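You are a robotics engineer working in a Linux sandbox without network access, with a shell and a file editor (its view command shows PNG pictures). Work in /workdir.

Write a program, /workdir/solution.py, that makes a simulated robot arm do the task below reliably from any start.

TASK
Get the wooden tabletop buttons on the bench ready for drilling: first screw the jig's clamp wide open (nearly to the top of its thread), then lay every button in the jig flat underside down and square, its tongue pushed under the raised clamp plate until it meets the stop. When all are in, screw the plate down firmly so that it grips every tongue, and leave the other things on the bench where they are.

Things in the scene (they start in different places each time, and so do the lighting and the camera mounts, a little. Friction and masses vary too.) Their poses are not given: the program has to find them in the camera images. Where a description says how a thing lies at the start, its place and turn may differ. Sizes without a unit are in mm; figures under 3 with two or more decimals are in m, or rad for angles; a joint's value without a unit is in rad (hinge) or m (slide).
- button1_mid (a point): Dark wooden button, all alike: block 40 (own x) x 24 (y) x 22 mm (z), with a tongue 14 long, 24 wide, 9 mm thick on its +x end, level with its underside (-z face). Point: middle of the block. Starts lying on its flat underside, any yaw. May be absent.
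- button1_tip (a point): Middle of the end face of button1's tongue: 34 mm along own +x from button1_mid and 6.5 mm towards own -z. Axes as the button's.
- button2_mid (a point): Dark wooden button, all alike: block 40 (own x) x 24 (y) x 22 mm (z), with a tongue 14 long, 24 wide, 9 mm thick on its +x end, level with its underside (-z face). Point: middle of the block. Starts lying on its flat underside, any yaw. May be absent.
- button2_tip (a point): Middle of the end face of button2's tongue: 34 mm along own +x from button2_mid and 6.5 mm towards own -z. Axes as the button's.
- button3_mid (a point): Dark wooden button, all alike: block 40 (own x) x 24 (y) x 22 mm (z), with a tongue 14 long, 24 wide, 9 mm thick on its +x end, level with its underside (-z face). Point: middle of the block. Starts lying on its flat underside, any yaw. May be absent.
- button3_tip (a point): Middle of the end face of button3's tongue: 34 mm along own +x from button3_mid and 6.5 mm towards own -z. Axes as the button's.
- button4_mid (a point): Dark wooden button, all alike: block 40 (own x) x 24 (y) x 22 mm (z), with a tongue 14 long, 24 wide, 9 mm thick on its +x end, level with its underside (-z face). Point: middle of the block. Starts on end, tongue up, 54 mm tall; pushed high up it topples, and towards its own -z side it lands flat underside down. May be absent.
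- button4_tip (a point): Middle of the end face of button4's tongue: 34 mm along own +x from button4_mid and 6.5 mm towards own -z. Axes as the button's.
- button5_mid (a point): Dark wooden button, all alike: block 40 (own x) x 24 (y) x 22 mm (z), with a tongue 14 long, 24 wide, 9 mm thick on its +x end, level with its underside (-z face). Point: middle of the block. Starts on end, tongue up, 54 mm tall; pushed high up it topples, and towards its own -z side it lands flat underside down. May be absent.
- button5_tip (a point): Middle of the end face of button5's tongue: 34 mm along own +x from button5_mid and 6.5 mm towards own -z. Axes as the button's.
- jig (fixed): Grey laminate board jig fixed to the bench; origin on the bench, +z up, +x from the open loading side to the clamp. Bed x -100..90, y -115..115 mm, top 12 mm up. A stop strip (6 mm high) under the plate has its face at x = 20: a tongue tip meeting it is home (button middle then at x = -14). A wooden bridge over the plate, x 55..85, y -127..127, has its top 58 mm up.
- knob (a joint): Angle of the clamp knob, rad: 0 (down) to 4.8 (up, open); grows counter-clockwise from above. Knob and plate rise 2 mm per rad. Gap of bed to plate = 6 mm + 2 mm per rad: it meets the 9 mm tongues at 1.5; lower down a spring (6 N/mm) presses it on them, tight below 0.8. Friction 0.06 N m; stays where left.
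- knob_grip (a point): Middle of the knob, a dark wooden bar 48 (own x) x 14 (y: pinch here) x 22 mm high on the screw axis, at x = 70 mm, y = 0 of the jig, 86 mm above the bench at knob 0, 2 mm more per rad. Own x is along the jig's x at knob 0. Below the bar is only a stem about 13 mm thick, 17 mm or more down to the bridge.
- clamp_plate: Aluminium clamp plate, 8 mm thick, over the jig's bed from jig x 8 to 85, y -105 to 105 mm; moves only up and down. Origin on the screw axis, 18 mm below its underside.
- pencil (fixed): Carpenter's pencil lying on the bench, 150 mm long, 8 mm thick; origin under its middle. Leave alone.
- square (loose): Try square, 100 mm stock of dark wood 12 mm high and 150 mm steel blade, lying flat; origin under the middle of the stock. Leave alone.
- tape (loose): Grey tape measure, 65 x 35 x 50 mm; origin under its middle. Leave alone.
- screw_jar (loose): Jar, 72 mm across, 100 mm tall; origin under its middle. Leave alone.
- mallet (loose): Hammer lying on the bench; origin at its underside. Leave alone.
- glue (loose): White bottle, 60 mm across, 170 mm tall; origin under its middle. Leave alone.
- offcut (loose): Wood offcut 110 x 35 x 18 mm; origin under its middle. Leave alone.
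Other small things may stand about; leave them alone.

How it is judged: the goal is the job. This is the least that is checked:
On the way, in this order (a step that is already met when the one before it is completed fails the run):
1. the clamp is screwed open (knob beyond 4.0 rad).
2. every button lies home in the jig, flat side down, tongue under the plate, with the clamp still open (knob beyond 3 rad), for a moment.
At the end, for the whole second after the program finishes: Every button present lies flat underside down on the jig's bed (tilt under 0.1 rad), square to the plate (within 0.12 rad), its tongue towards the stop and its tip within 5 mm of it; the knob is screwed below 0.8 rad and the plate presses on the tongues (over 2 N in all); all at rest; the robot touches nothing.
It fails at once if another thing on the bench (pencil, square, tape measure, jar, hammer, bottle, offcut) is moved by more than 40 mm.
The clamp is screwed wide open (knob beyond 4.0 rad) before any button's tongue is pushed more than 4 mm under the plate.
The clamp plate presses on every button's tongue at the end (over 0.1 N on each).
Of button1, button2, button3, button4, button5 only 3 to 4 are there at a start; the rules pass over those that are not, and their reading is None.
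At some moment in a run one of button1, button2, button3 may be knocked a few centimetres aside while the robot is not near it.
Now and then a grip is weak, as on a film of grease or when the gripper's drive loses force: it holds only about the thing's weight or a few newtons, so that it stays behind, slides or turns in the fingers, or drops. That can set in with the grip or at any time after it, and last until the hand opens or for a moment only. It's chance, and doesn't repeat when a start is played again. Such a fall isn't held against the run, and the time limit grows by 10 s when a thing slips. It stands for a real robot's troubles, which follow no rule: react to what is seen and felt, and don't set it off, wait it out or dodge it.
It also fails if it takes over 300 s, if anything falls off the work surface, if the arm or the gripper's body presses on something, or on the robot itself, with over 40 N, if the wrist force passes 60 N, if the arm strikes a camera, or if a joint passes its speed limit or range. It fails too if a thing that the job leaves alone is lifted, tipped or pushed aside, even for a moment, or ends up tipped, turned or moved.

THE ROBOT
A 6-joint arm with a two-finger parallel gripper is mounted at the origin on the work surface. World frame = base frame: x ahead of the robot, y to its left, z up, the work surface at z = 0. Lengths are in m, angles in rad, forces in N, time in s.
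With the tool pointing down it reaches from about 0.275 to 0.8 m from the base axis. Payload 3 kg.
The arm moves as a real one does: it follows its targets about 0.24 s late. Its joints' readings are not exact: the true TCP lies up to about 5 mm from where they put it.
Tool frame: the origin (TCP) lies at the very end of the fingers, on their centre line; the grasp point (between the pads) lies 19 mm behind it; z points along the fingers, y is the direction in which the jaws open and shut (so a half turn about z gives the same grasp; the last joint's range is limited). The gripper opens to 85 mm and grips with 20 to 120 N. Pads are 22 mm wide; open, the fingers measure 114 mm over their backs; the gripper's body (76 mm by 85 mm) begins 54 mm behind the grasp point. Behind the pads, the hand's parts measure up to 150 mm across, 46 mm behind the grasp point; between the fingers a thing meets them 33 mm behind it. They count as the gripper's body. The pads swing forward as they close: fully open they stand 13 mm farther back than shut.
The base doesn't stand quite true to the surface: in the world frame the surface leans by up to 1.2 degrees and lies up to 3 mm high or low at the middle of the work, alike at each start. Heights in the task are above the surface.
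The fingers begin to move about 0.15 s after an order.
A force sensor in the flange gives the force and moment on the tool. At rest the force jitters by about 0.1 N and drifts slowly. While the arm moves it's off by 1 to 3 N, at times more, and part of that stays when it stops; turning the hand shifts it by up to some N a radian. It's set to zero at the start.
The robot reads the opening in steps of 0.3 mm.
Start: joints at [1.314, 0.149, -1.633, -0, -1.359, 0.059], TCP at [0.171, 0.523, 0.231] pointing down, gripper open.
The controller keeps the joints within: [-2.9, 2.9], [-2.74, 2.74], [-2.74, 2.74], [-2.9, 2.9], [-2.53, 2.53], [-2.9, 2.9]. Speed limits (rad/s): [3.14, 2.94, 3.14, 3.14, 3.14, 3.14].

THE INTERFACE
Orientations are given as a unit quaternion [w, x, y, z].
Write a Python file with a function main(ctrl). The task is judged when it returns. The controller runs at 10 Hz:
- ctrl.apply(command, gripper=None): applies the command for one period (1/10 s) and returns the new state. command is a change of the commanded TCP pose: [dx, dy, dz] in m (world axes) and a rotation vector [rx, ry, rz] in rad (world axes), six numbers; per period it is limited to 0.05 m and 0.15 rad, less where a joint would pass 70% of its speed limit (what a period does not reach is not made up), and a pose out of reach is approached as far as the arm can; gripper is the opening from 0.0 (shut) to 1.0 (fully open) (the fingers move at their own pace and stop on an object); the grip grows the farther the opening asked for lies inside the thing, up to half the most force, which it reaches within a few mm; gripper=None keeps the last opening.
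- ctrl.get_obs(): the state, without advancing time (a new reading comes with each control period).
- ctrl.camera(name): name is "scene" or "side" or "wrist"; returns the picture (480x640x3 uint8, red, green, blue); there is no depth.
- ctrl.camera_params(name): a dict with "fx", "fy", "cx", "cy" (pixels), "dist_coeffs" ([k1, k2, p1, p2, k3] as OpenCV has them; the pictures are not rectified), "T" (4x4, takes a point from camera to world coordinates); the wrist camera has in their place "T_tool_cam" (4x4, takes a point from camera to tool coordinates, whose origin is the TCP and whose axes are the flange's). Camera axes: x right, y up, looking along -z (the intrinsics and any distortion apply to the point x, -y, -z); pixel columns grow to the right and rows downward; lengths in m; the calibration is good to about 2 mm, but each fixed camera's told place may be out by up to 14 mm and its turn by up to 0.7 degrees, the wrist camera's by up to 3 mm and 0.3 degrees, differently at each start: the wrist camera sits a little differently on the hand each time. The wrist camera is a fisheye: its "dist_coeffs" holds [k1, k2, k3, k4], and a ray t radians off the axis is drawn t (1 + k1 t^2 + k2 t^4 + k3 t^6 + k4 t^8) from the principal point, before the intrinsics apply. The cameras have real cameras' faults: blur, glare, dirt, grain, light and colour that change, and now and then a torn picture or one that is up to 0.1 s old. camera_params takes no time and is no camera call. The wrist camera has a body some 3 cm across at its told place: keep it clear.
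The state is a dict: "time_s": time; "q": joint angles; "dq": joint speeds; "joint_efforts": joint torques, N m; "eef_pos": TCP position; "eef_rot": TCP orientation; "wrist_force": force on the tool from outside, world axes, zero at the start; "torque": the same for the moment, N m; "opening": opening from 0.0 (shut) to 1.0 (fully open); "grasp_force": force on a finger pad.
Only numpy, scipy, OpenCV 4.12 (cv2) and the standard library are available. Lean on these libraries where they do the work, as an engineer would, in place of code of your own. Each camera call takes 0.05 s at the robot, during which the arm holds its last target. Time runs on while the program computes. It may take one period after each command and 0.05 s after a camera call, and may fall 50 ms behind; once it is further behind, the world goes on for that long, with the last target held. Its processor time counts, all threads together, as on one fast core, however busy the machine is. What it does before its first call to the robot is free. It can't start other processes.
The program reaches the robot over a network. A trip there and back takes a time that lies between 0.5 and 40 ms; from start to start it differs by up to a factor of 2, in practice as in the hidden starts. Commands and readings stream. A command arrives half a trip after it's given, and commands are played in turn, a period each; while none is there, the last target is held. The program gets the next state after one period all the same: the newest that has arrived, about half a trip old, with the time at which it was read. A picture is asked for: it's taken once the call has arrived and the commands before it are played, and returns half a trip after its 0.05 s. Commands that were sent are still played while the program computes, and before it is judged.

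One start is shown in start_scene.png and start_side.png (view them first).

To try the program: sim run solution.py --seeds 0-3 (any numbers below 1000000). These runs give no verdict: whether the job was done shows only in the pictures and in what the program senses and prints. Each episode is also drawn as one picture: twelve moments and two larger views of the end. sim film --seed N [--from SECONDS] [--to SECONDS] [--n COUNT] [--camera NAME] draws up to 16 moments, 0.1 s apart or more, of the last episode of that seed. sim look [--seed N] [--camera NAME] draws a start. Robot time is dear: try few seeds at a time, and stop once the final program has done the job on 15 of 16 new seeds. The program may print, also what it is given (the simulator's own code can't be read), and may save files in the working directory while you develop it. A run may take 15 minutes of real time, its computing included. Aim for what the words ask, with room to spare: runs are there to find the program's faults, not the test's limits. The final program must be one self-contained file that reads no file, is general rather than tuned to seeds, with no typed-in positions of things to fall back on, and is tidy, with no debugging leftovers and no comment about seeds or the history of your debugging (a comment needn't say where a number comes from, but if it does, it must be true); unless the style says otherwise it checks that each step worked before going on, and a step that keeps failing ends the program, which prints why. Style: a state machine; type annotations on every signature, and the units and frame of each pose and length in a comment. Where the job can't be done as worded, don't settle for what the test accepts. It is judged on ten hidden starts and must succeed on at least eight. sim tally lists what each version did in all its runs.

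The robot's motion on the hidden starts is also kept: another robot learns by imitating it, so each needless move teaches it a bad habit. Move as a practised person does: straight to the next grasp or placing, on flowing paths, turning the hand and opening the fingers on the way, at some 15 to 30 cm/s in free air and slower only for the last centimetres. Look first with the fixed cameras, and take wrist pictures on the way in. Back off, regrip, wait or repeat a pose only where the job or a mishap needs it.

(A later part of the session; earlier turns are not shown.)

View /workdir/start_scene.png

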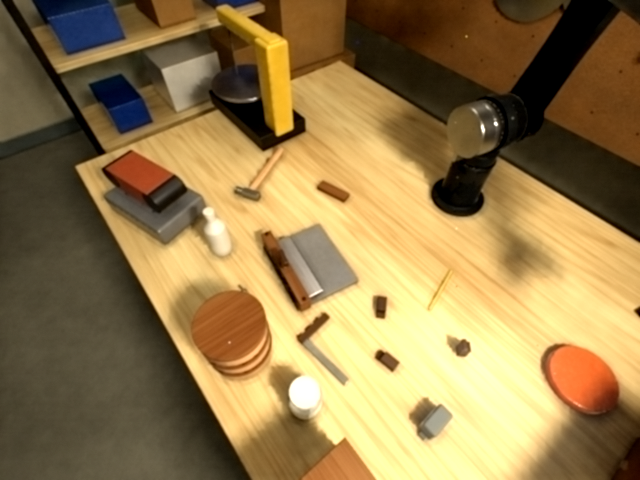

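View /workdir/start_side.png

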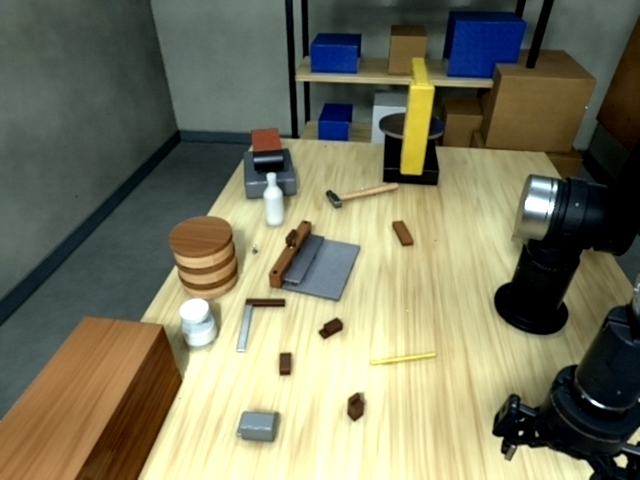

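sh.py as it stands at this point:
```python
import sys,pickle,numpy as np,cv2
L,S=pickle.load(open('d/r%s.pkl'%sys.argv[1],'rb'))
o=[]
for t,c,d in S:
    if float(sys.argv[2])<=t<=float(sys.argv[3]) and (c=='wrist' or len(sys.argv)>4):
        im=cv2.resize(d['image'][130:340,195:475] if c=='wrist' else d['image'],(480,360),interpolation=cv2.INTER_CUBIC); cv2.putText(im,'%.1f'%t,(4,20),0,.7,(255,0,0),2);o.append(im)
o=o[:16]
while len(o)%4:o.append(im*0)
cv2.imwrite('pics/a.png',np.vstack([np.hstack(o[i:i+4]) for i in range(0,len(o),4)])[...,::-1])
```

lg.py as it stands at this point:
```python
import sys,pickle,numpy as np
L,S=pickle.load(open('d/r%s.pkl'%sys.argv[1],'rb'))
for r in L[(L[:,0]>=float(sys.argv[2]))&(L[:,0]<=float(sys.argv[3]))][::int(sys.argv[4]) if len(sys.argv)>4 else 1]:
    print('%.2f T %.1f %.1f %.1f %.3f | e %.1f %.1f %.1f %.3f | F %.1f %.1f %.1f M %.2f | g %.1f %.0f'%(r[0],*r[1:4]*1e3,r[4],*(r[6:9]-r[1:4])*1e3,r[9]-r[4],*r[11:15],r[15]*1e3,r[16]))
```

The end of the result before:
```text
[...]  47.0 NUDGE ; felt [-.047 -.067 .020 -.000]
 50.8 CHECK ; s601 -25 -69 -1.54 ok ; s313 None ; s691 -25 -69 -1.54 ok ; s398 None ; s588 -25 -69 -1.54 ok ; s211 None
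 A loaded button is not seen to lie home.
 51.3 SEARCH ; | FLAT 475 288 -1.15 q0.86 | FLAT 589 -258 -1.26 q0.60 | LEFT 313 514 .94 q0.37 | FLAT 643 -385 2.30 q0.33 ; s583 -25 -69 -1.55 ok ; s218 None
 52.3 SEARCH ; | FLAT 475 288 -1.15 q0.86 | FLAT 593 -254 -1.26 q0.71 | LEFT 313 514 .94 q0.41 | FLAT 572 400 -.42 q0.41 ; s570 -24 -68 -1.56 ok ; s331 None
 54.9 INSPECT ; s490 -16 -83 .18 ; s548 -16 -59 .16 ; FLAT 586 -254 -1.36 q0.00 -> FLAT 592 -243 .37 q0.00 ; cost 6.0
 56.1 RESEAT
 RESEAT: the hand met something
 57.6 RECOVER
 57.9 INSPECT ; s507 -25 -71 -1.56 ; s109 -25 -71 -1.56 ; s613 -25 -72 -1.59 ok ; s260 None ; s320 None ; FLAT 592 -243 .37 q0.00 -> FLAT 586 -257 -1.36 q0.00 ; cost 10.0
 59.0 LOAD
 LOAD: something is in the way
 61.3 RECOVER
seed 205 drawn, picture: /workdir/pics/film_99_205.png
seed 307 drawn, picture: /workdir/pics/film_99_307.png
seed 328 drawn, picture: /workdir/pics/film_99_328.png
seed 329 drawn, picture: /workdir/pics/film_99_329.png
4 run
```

```bash
cd /workdir && ls -la d/r307.pkl d/r329.pkl; cp d/r329.pkl d/r329a.pkl; python3 sh.py 329 37 62; cp pics/a.png pics/b.png; python3 lg.py 329 56 62 1; python3 sh.py 205 22 29; sim film --seed 307 --from 40 --to 66 --n 16 --camera wrist
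```

View /workdir/pics/b.png

View /workdir/pics/a.png

```text
-rw-r--r-- 1 agent agent 54689281 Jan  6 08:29 d/r307.pkl
-rw-r--r-- 1 agent agent 25910901 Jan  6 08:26 d/r329.pkl
56.03 T 570.5 -257.3 70.0 0.214 | e -1.0 -0.1 2.5 0.000 | F -1.9 1.5 -0.2 M 0.02 | g 56.1 0
56.29 T 574.5 -256.9 70.0 0.213 | e -3.9 -0.3 1.2 0.001 | F -1.4 2.4 0.1 M 0.01 | g 56.1 0
56.39 T 582.6 -256.2 67.7 0.211 | e -10.6 -0.9 3.3 0.002 | F -1.3 2.5 -0.2 M 0.02 | g 59.4 0
56.49 T 590.6 -255.5 60.8 0.209 | e -14.3 -1.6 9.7 0.003 | F -2.0 2.8 -0.5 M 0.03 | g 59.6 0
56.59 T 594.6 -255.2 49.3 0.208 | e -12.1 -1.6 18.7 0.003 | F -0.9 2.4 -0.2 M 0.02 | g 59.6 0
56.69 T 594.6 -255.2 37.2 0.208 | e -7.2 -0.4 24.4 0.002 | F -1.4 2.3 0.7 M 0.01 | g 59.6 0
56.79 T 594.6 -255.2 28.3 0.208 | e -3.3 0.1 23.3 0.001 | F -1.3 2.5 0.5 M 0.02 | g 59.6 0
56.89 T 594.6 -255.2 23.3 0.208 | e -1.5 0.4 17.9 0.001 | F -1.7 2.5 -0.6 M 0.01 | g 59.6 0
56.99 T 594.6 -255.2 21.3 0.208 | e -0.3 0.2 12.0 0.000 | F -1.9 2.5 0.3 M 0.02 | g 59.6 0
57.09 T 594.6 -255.2 20.7 0.208 | e 0.7 -0.0 7.6 -0.000 | F -1.4 1.8 -0.0 M 0.01 | g 59.6 0
57.19 T 594.6 -255.2 20.7 0.208 | e 1.4 -0.2 4.8 -0.000 | F -1.9 1.8 -0.5 M 0.01 | g 59.6 0
57.29 T 594.6 -255.2 20.7 0.208 | e 1.8 -0.3 3.4 -0.000 | F -1.9 2.3 -0.1 M 0.01 | g 59.6 0
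57.39 T 594.6 -255.2 20.7 0.208 | e 2.0 -0.4 2.9 -0.000 | F -1.8 2.4 0.1 M 0.03 | g 59.6 0
57.49 T 594.6 -255.2 20.7 0.208 | e 2.1 -0.4 2.6 -0.000 | F -1.9 2.3 -0.2 M 0.01 | g 55.1 0
57.59 T 594.6 -255.2 20.7 0.208 | e 2.2 -0.5 2.9 0.000 | F -8.3 5.5 35.2 M 0.17 | g 48.5 43
57.69 T 596.1 -255.5 22.7 0.208 | e 0.6 -0.1 0.9 -0.000 | F -8.0 5.8 35.3 M 0.17 | g 48.5 43
57.79 T 596.8 -255.7 23.6 0.208 | e -0.3 0.2 -0.6 -0.000 | F -2.4 2.6 -1.8 M 0.02 | g 53.0 0
57.89 T 596.8 -255.7 23.6 0.208 | e -0.4 0.2 -1.1 -0.000 | F -1.4 2.0 -0.3 M 0.01 | g 58.4 0
57.99 T 596.8 -255.7 26.3 0.208 | e -0.5 0.2 -4.1 -0.000 | F -1.4 2.0 -0.2 M 0.01 | g 58.4 0
58.09 T 596.8 -255.7 34.6 0.208 | e -1.5 0.6 -12.4 -0.001 | F -1.1 1.4 0.2 M -0.00 | g 58.4 0
58.19 T 596.8 -255.7 48.3 0.208 | e -3.0 1.2 -25.4 -0.001 | F -1.1 1.3 -0.3 M 0.01 | g 58.4 0
58.29 T 593.4 -254.2 62.0 0.208 | e 0.1 -0.3 -33.6 -0.001 | F -0.6 1.5 -1.2 M 0.01 | g 58.4 0
58.39 T 586.6 -251.2 69.8 0.208 | e 7.5 -2.9 -28.5 -0.000 | F -0.8 2.6 -0.5 M 0.00 | g 59.6 0
58.49 T 579.8 -248.2 71.5 0.208 | e 15.3 -5.8 -14.4 0.001 | F -1.0 2.3 -0.5 M 0.02 | g 59.6 0
58.59 T 576.5 -246.7 70.5 0.208 | e 16.0 -6.0 -2.2 0.000 | F -0.6 3.0 0.4 M 0.01 | g 59.6 0
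58.69 T 576.5 -246.7 70.0 0.208 | e 8.9 -3.1 1.1 0.000 | F -1.3 1.6 -0.1 M 0.00 | g 59.6 0
58.79 T 576.5 -246.7 70.0 0.208 | e 3.7 -1.1 1.1 0.000 | F -1.6 2.3 -0.0 M 0.01 | g 59.6 0
58.89 T 576.5 -246.7 70.0 0.208 | e 1.4 -0.2 0.8 0.000 | F -1.1 2.0 -0.6 M 0.01 | g 59.6 0
59.26 T 576.6 -246.9 70.0 0.187 | e -0.7 0.6 0.4 0.021 | F -0.5 1.7 -0.6 M 0.02 | g 59.6 0
59.36 T 577.0 -247.3 70.0 0.121 | e -1.0 1.0 0.5 0.079 | F -0.7 1.8 -0.4 M 0.01 | g 55.1 0
59.46 T 577.6 -248.0 70.0 0.013 | e -1.6 1.8 0.5 0.160 | F -0.4 2.5 -0.6 M 0.00 | g 40.9 0
59.56 T 578.4 -248.9 70.0 -0.118 | e -2.5 2.6 0.5 0.231 | F -0.9 2.5 0.8 M 0.00 | g 40.1 0
59.66 T 579.2 -249.7 70.0 -0.248 | e -3.3 3.5 0.4 0.273 | F -0.3 3.0 -0.1 M 0.02 | g 40.1 0
59.76 T 580.0 -250.6 70.0 -0.378 | e -4.0 4.3 0.5 0.294 | F 0.1 3.5 -0.7 M 0.01 | g 40.1 0
59.86 T 580.7 -251.4 70.0 -0.509 | e -4.3 5.0 0.9 0.304 | F -1.8 3.4 0.3 M 0.04 | g 40.1 0
59.96 T 581.5 -252.3 70.0 -0.639 | e -3.3 5.2 2.5 0.309 | F -0.8 4.0 -0.1 M 0.02 | g 40.1 0
60.06 T 582.3 -253.2 70.0 -0.770 | e -2.6 5.6 2.9 0.312 | F 0.1 2.8 -0.4 M 0.03 | g 40.1 0
60.16 T 583.1 -254.0 70.0 -0.900 | e -2.2 5.9 2.7 0.314 | F -0.7 4.0 -0.9 M 0.02 | g 40.1 0
60.26 T 583.8 -254.9 70.0 -1.030 | e -1.6 6.3 2.7 0.315 | F 0.3 3.5 -0.7 M 0.04 | g 40.1 0
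60.36 T 584.6 -255.7 70.0 -1.161 | e -1.1 6.7 2.7 0.316 | F 1.0 3.5 -0.6 M 0.04 | g 40.1 0
60.46 T 585.3 -256.4 70.0 -1.269 | e -0.6 7.0 2.7 0.295 | F -0.1 3.8 1.0 M 0.03 | g 40.1 0
60.56 T 585.7 -256.9 70.0 -1.335 | e -0.3 7.2 2.7 0.238 | F 1.5 3.9 -0.0 M 0.04 | g 40.1 0
60.66 T 585.8 -257.0 67.5 -1.356 | e 0.5 7.0 5.2 0.158 | F 0.7 3.6 -0.3 M 0.04 | g 40.1 0
60.76 T 585.8 -257.0 59.9 -1.356 | e 0.9 6.9 12.2 0.087 | F 1.7 4.1 0.6 M 0.04 | g 40.1 0
60.86 T 585.8 -257.0 47.4 -1.356 | e 0.2 7.1 22.2 0.046 | F 0.9 4.0 0.6 M 0.04 | g 40.1 0
60.96 T 585.8 -257.0 34.1 -1.356 | e 0.9 6.4 29.5 0.025 | F 1.3 3.9 1.4 M 0.04 | g 40.1 0
61.06 T 585.8 -257.0 24.6 -1.356 | e 2.4 3.8 28.8 0.012 | F 1.7 3.2 0.1 M 0.04 | g 40.1 0
61.16 T 585.8 -257.0 19.4 -1.356 | e 3.4 1.7 23.0 0.005 | F 2.0 3.8 -0.3 M 0.06 | g 40.1 0
61.26 T 585.8 -257.0 17.4 -1.356 | e 2.6 0.8 14.7 0.002 | F 0.1 7.8 31.7 M 0.07 | g 40.1 19
picture: /workdir/pics/part_1_307.png
```

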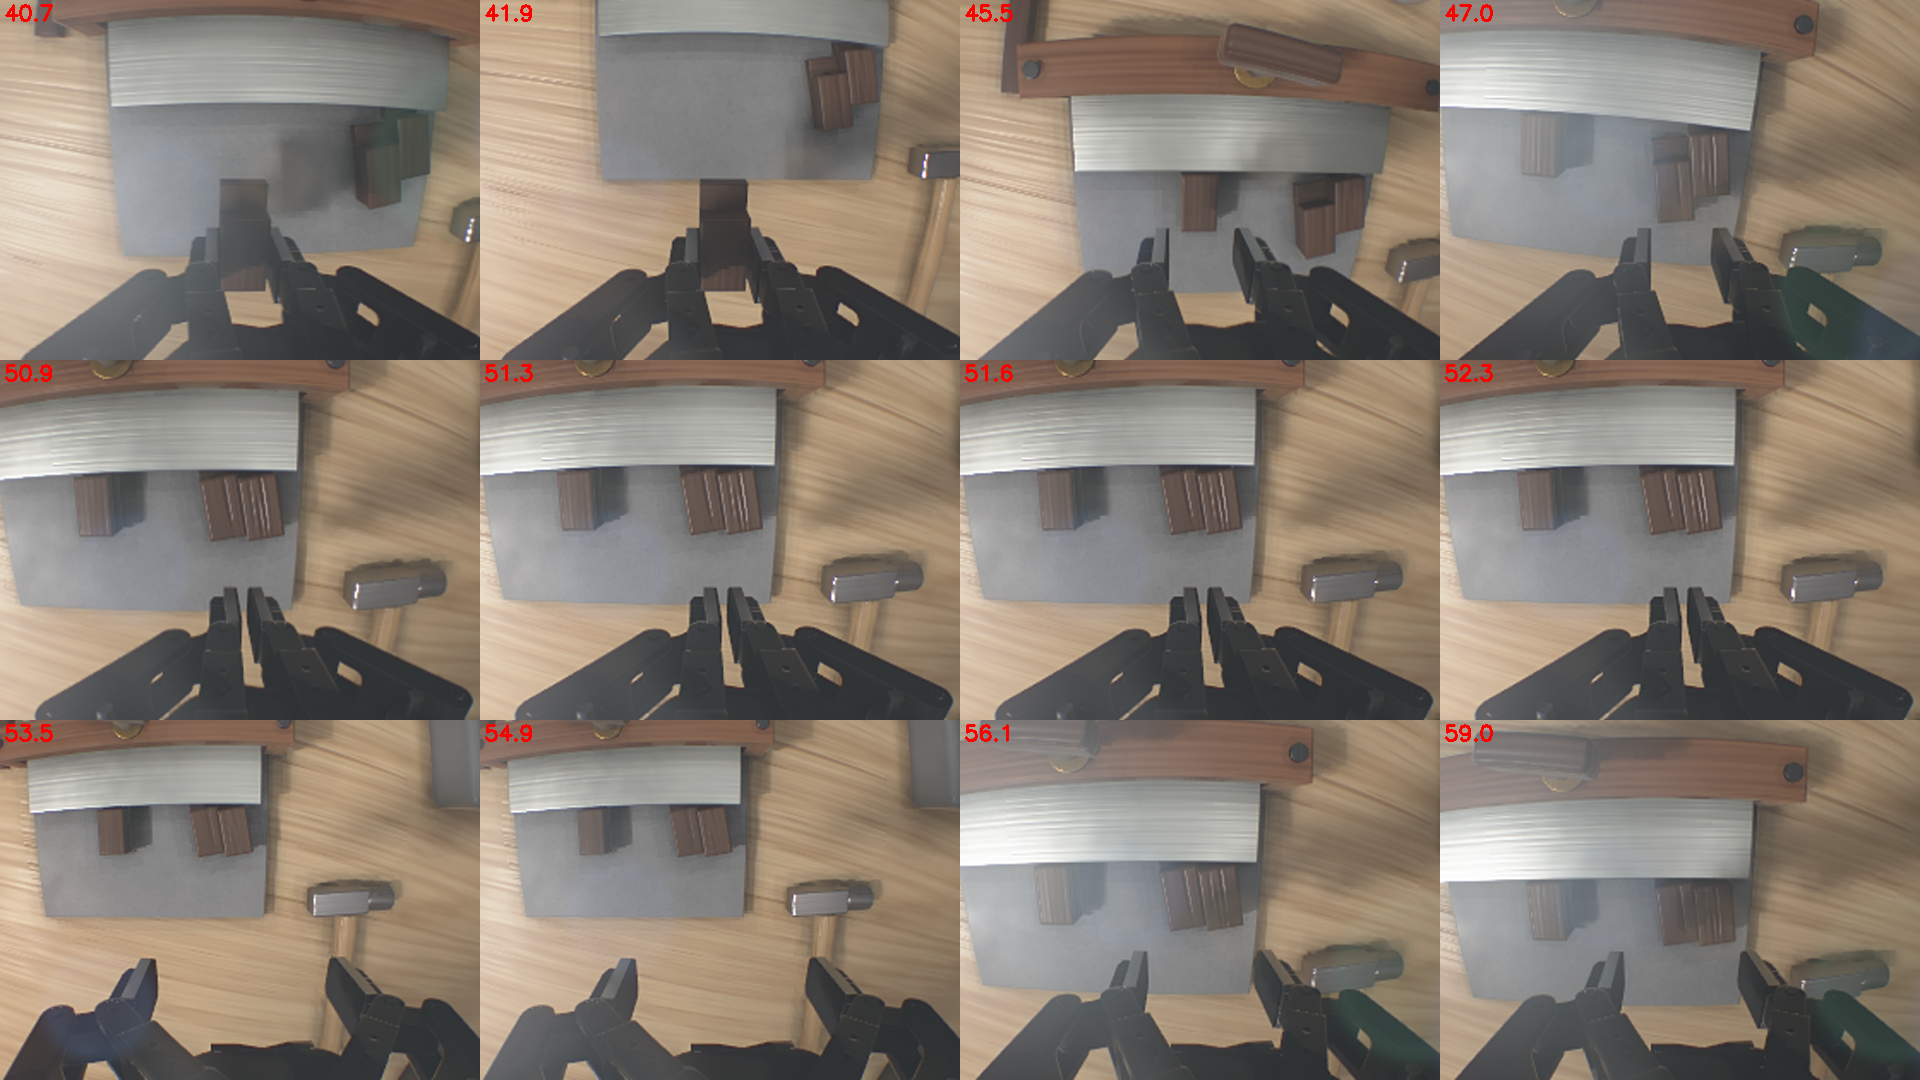

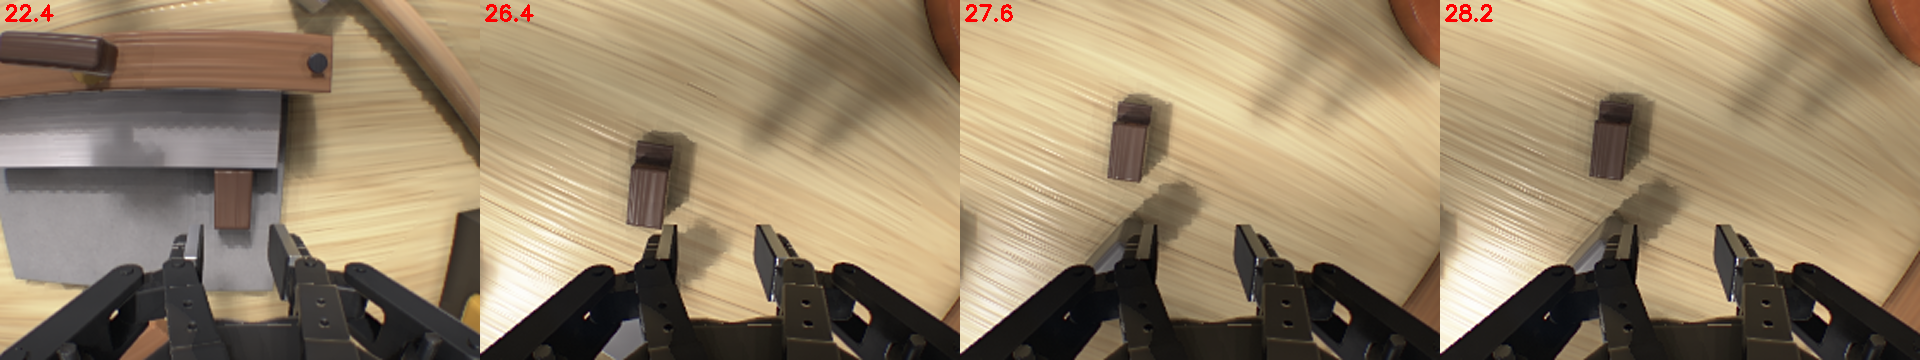

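```bash
cd /workdir && cp d/r307.pkl d/r307a.pkl; python3 sh.py 307 40 105; python3 lg.py 307 40.5 52 2;  python3 lg.py 307 101.6 104.5 1
```

View /workdir/pics/a.png

```text
40.64 T 570.7 228.6 83.0 -2.416 | e -0.3 0.2 -0.0 -0.022 | F -1.9 -4.5 -0.2 M 0.02 | g 40.1 0
40.84 T 569.8 227.9 83.0 -2.238 | e 0.7 1.0 0.3 -0.165 | F -2.2 -4.5 -1.0 M 0.00 | g 40.1 0
41.04 T 568.5 226.8 83.0 -1.972 | e 2.0 2.1 0.3 -0.280 | F -2.1 -4.7 -0.9 M -0.01 | g 40.1 0
41.24 T 567.3 225.7 83.0 -1.707 | e 3.3 3.1 0.3 -0.310 | F -0.6 -5.9 -0.5 M -0.01 | g 40.1 0
41.44 T 566.0 224.7 83.0 -1.441 | e 2.9 3.5 -1.2 -0.316 | F -0.4 -5.3 -0.6 M -0.04 | g 40.1 0
41.64 T 564.7 223.6 83.0 -1.175 | e 2.2 3.6 -1.5 -0.317 | F -0.1 -3.9 -0.5 M -0.04 | g 40.1 0
41.84 T 563.4 222.5 83.0 -0.909 | e 1.6 3.8 -1.5 -0.316 | F 0.5 -4.0 -0.2 M -0.07 | g 40.1 0
42.04 T 562.1 221.4 83.0 -0.643 | e 0.9 3.9 -1.4 -0.316 | F 0.9 -2.6 -0.7 M -0.06 | g 40.1 0
42.24 T 560.8 220.4 83.0 -0.378 | e 0.9 4.5 -1.4 -0.315 | F 1.4 -3.1 -0.5 M -0.07 | g 40.1 0
42.44 T 559.6 219.3 83.0 -0.112 | e 0.8 4.9 -1.4 -0.314 | F 2.1 -2.8 0.7 M -0.07 | g 40.1 0
42.64 T 558.3 218.2 83.0 0.154 | e 0.7 5.2 -1.3 -0.313 | F 1.3 -1.4 -0.3 M -0.06 | g 40.1 0
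42.84 T 557.0 217.1 83.0 0.420 | e 0.5 5.6 -1.4 -0.312 | F 1.4 -1.4 -0.1 M -0.06 | g 40.1 0
43.04 T 555.7 216.0 83.0 0.686 | e 0.4 6.1 -1.3 -0.311 | F 1.8 -0.5 0.0 M -0.03 | g 40.1 0
43.24 T 554.4 215.0 83.0 0.952 | e 0.3 6.5 -1.3 -0.310 | F 0.7 -0.5 -0.6 M -0.01 | g 40.1 0
43.44 T 553.1 213.9 83.0 1.217 | e 0.1 6.9 -1.2 -0.309 | F 0.3 -0.4 -0.8 M -0.02 | g 40.1 0
43.64 T 551.9 212.8 83.0 1.483 | e -0.1 7.4 -1.2 -0.308 | F -0.9 0.2 0.6 M 0.03 | g 40.1 0
43.84 T 550.6 211.7 83.0 1.749 | e -0.1 7.7 -1.2 -0.307 | F -0.3 -0.0 -0.4 M 0.04 | g 40.1 0
44.04 T 549.3 210.7 83.0 2.015 | e 0.1 7.1 -1.2 -0.308 | F -0.4 -0.6 0.3 M 0.02 | g 40.1 0
44.24 T 548.0 209.6 83.0 2.281 | e 0.1 7.1 -1.1 -0.308 | F -1.2 -0.4 0.7 M 0.04 | g 40.1 0
44.44 T 546.7 208.5 83.0 2.546 | e 0.1 7.0 -1.1 -0.308 | F -2.6 -0.6 -0.4 M 0.05 | g 40.1 0
44.64 T 545.4 207.4 83.0 2.812 | e 0.2 7.0 -1.1 -0.308 | F -2.0 -1.3 -0.4 M 0.05 | g 40.1 0
44.84 T 544.2 206.4 83.0 3.078 | e 0.1 7.1 -1.1 -0.308 | F -2.2 -1.9 0.0 M 0.06 | g 40.1 0
45.04 T 543.3 205.6 83.0 3.255 | e -0.3 6.8 -1.1 -0.228 | F -2.4 -3.0 0.6 M 0.04 | g 40.1 0
45.24 T 543.2 205.6 71.3 3.277 | e -0.9 6.2 10.0 -0.072 | F -2.8 -2.8 -0.6 M 0.03 | g 40.1 0
45.44 T 543.2 205.6 39.1 3.277 | e 1.2 6.4 36.5 -0.010 | F -2.8 -3.1 1.6 M 0.04 | g 40.1 0
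45.64 T 543.2 205.6 13.0 3.277 | e 0.4 2.5 33.1 -0.001 | F -2.1 -2.6 0.1 M 0.03 | g 40.1 0
45.84 T 543.2 205.6 5.4 3.277 | e -0.2 0.5 14.1 -0.001 | F -2.1 -2.5 -0.6 M 0.05 | g 40.1 0
46.04 T 543.2 205.6 4.7 3.277 | e -0.1 0.3 4.0 -0.000 | F -2.3 -3.8 -0.1 M 0.06 | g 40.1 0
46.24 T 543.2 205.6 4.7 3.277 | e 0.2 0.4 1.5 -0.000 | F -2.4 -3.3 0.3 M 0.04 | g 35.3 0
46.44 T 543.2 205.6 4.7 3.277 | e 0.3 0.4 1.3 -0.000 | F -5.5 -3.8 10.2 M 0.06 | g 23.4 21
46.64 T 543.2 205.6 14.0 3.277 | e 0.2 0.4 -8.1 -0.000 | F -5.3 -3.8 10.0 M 0.05 | g 23.4 21
46.84 T 542.9 202.6 37.5 3.255 | e -1.1 2.6 -29.2 0.022 | F -3.4 -3.7 -1.7 M 0.05 | g 23.4 21
47.04 T 541.0 178.9 47.5 3.075 | e 0.3 22.1 -17.7 0.168 | F -1.8 -3.0 -0.3 M 0.05 | g 23.4 21
47.24 T 538.0 143.3 48.5 2.806 | e 6.0 39.6 -2.7 0.285 | F -1.5 -2.2 -0.8 M 0.02 | g 23.4 21
47.44 T 535.0 107.7 49.6 2.536 | e 5.3 42.7 -0.6 0.316 | F -1.9 -1.6 -1.5 M 0.04 | g 23.4 21
47.64 T 532.0 72.2 50.6 2.266 | e 4.0 42.9 -0.0 0.322 | F -2.2 -1.5 -0.9 M 0.07 | g 23.4 21
47.84 T 529.1 36.6 51.7 1.997 | e 3.8 43.0 0.1 0.323 | F -3.1 -0.7 0.9 M 0.07 | g 23.4 21
48.04 T 526.1 1.1 52.7 1.727 | e 3.8 43.2 0.2 0.323 | F -2.4 0.3 -1.1 M 0.08 | g 23.4 21
48.24 T 523.1 -34.5 53.8 1.457 | e 3.9 43.3 0.2 0.323 | F -1.0 -1.2 -2.2 M 0.02 | g 23.4 21
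48.44 T 520.2 -70.1 54.8 1.188 | e 4.1 43.4 0.3 0.323 | F -2.5 -0.5 -1.3 M 0.06 | g 23.4 21
48.64 T 517.2 -105.6 55.8 0.918 | e 4.2 43.5 -0.1 0.323 | F 0.0 0.6 -0.2 M 0.01 | g 23.4 21
48.84 T 514.2 -141.2 56.9 0.648 | e 1.9 44.0 -1.3 0.323 | F -0.7 0.4 -1.5 M 0.01 | g 23.4 21
49.04 T 511.2 -176.8 57.9 0.379 | e 3.5 43.9 1.6 0.323 | F 0.1 -0.0 -0.4 M -0.01 | g 23.4 21
49.24 T 509.3 -200.5 58.6 0.199 | e 2.5 33.0 2.0 0.240 | F 0.2 -1.0 -0.8 M -0.02 | g 23.4 21
49.44 T 509.0 -203.4 58.7 0.177 | e 0.4 11.4 2.5 0.081 | F 1.0 -0.0 -0.1 M -0.04 | g 23.4 21
49.86 T 510.4 -203.2 56.8 0.177 | e -1.3 1.2 2.8 0.002 | F 1.3 -0.2 -0.6 M -0.03 | g 23.4 21
50.06 T 521.3 -201.2 41.2 0.177 | e -11.5 -1.5 15.6 -0.001 | F 1.2 -1.3 0.1 M -0.05 | g 23.4 21
50.26 T 533.8 -199.0 24.5 0.177 | e -15.4 -5.5 19.4 -0.007 | F 0.2 -2.1 0.1 M -0.06 | g 23.4 21
50.46 T 539.6 -198.0 19.6 0.177 | e -9.7 -2.8 8.6 -0.004 | F 1.3 -1.8 -0.7 M -0.04 | g 23.4 21
50.66 T 546.4 -196.8 18.4 0.177 | e -8.4 -1.6 3.2 -0.000 | F 0.4 -1.1 -0.2 M -0.05 | g 23.4 21
50.86 T 553.8 -195.5 18.4 0.177 | e -8.3 -1.6 1.4 0.000 | F -8.9 -1.2 1.1 M -0.10 | g 23.4 21
51.06 T 545.5 -197.0 19.8 0.177 | e 2.7 0.4 -1.2 0.000 | F 1.6 -1.2 0.5 M -0.03 | g 27.9 0
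51.26 T 545.0 -197.1 22.3 0.177 | e 4.1 0.4 -3.6 0.000 | F 0.7 -1.5 -0.3 M -0.04 | g 34.0 0
51.46 T 541.0 -197.8 42.3 0.177 | e 7.1 1.3 -19.2 0.003 | F 0.9 -1.1 -0.6 M -0.04 | g 34.0 0
51.66 T 535.6 -198.8 69.8 0.177 | e 7.9 3.4 -28.8 0.006 | F 1.7 -1.2 -0.5 M -0.06 | g 34.0 0
51.86 T 533.7 -199.1 79.8 0.177 | e 4.7 1.3 -14.3 0.004 | F 2.0 -1.2 -0.4 M -0.05 | g 34.0 0
102.07 T 525.7 -200.3 70.0 0.177 | e 2.6 0.5 0.6 0.000 | F 2.1 -0.9 -0.8 M -0.06 | g 6.1 0
102.17 T 519.7 -201.0 67.7 0.177 | e 7.6 1.2 2.9 0.001 | F 2.2 -1.3 -0.6 M -0.07 | g 6.1 0
102.27 T 513.8 -201.7 60.7 0.177 | e 10.4 1.8 9.1 0.001 | F 1.7 -0.9 0.5 M -0.04 | g 6.1 0
102.37 T 510.8 -202.1 49.0 0.177 | e 9.6 1.4 18.2 0.001 | F 1.8 -0.7 0.6 M -0.06 | g 6.1 0
102.47 T 510.8 -202.1 36.7 0.177 | e 5.4 0.7 24.7 0.000 | F 2.0 -1.0 -0.3 M -0.07 | g 6.1 0
102.57 T 510.8 -202.1 27.7 0.177 | e 3.7 -0.1 27.7 0.000 | F 0.3 -0.9 0.5 M -0.03 | g 6.1 0
102.67 T 510.8 -202.1 22.7 0.177 | e 3.0 -0.5 23.3 0.000 | F 1.8 -0.5 0.2 M -0.04 | g 6.1 0
102.77 T 510.8 -202.1 20.7 0.177 | e 1.5 -0.2 14.7 0.000 | F 1.5 -2.3 -0.5 M -0.06 | g 6.1 0
102.87 T 510.8 -202.1 20.0 0.177 | e 0.4 0.1 7.8 0.000 | F 1.8 -1.1 -0.3 M -0.06 | g 6.1 0
102.97 T 510.8 -202.1 20.0 0.177 | e 0.2 0.1 3.9 0.000 | F 1.6 -0.9 -0.0 M -0.06 | g 6.1 0
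103.07 T 511.3 -202.0 20.0 0.177 | e -0.3 0.0 2.2 0.000 | F 1.6 -0.9 0.0 M -0.05 | g 6.1 0
103.17 T 512.9 -201.7 20.0 0.177 | e -1.8 -0.3 1.4 0.000 | F 1.7 -0.6 0.3 M -0.05 | g 6.1 0
103.27 T 515.6 -201.3 20.0 0.177 | e -4.8 -0.6 0.5 0.000 | F 1.7 -0.8 -0.2 M -0.05 | g 6.1 0
103.37 T 518.8 -200.7 20.0 0.177 | e -8.7 -0.9 -1.2 0.000 | F 1.6 -1.5 -0.2 M -0.06 | g 6.1 0
103.47 T 521.6 -200.2 20.0 0.177 | e -10.4 -1.8 -2.1 -0.001 | F 0.5 -1.0 -0.2 M -0.05 | g 6.1 0
103.57 T 523.5 -199.8 20.0 0.177 | e -7.9 -3.5 -1.0 -0.004 | F 0.7 -1.0 -0.8 M -0.03 | g 6.1 0
103.67 T 524.5 -199.7 20.0 0.177 | e -5.8 -3.5 -0.5 -0.005 | F -8.9 -3.9 2.1 M -0.03 | g 6.1 4
103.77 T 520.9 -201.6 20.1 0.177 | e -2.1 -0.7 -0.8 -0.004 | F -13.8 -7.5 7.5 M -0.07 | g 6.1 9
103.87 T 520.2 -201.7 20.8 0.177 | e -1.3 -0.7 -1.5 -0.005 | F -14.3 -7.8 9.2 M -0.07 | g 6.1 9
103.97 T 520.7 -200.8 24.1 0.177 | e -1.8 -1.6 -4.9 -0.004 | F -14.3 -7.7 9.1 M -0.08 | g 6.1 9
104.07 T 519.7 -200.5 32.0 0.177 | e -0.9 -1.8 -12.8 -0.005 | F -10.5 -8.4 8.4 M -0.08 | g 6.1 8
104.17 T 517.2 -201.0 44.5 0.177 | e 1.3 -1.1 -24.2 -0.004 | F 0.4 -1.2 -0.2 M -0.04 | g 6.1 1
104.27 T 514.2 -201.5 59.5 0.177 | e 4.0 -0.5 -32.5 -0.005 | F 2.0 -0.4 -1.7 M -0.04 | g 6.1 0
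104.37 T 511.8 -201.9 72.0 0.177 | e 5.4 0.1 -32.1 -0.003 | F 2.2 -1.4 -0.5 M -0.04 | g 6.1 0
104.47 T 510.3 -202.2 79.5 0.177 | e 5.9 0.6 -24.7 -0.000 | F 2.0 -0.9 -0.2 M -0.06 | g 6.1 0
```

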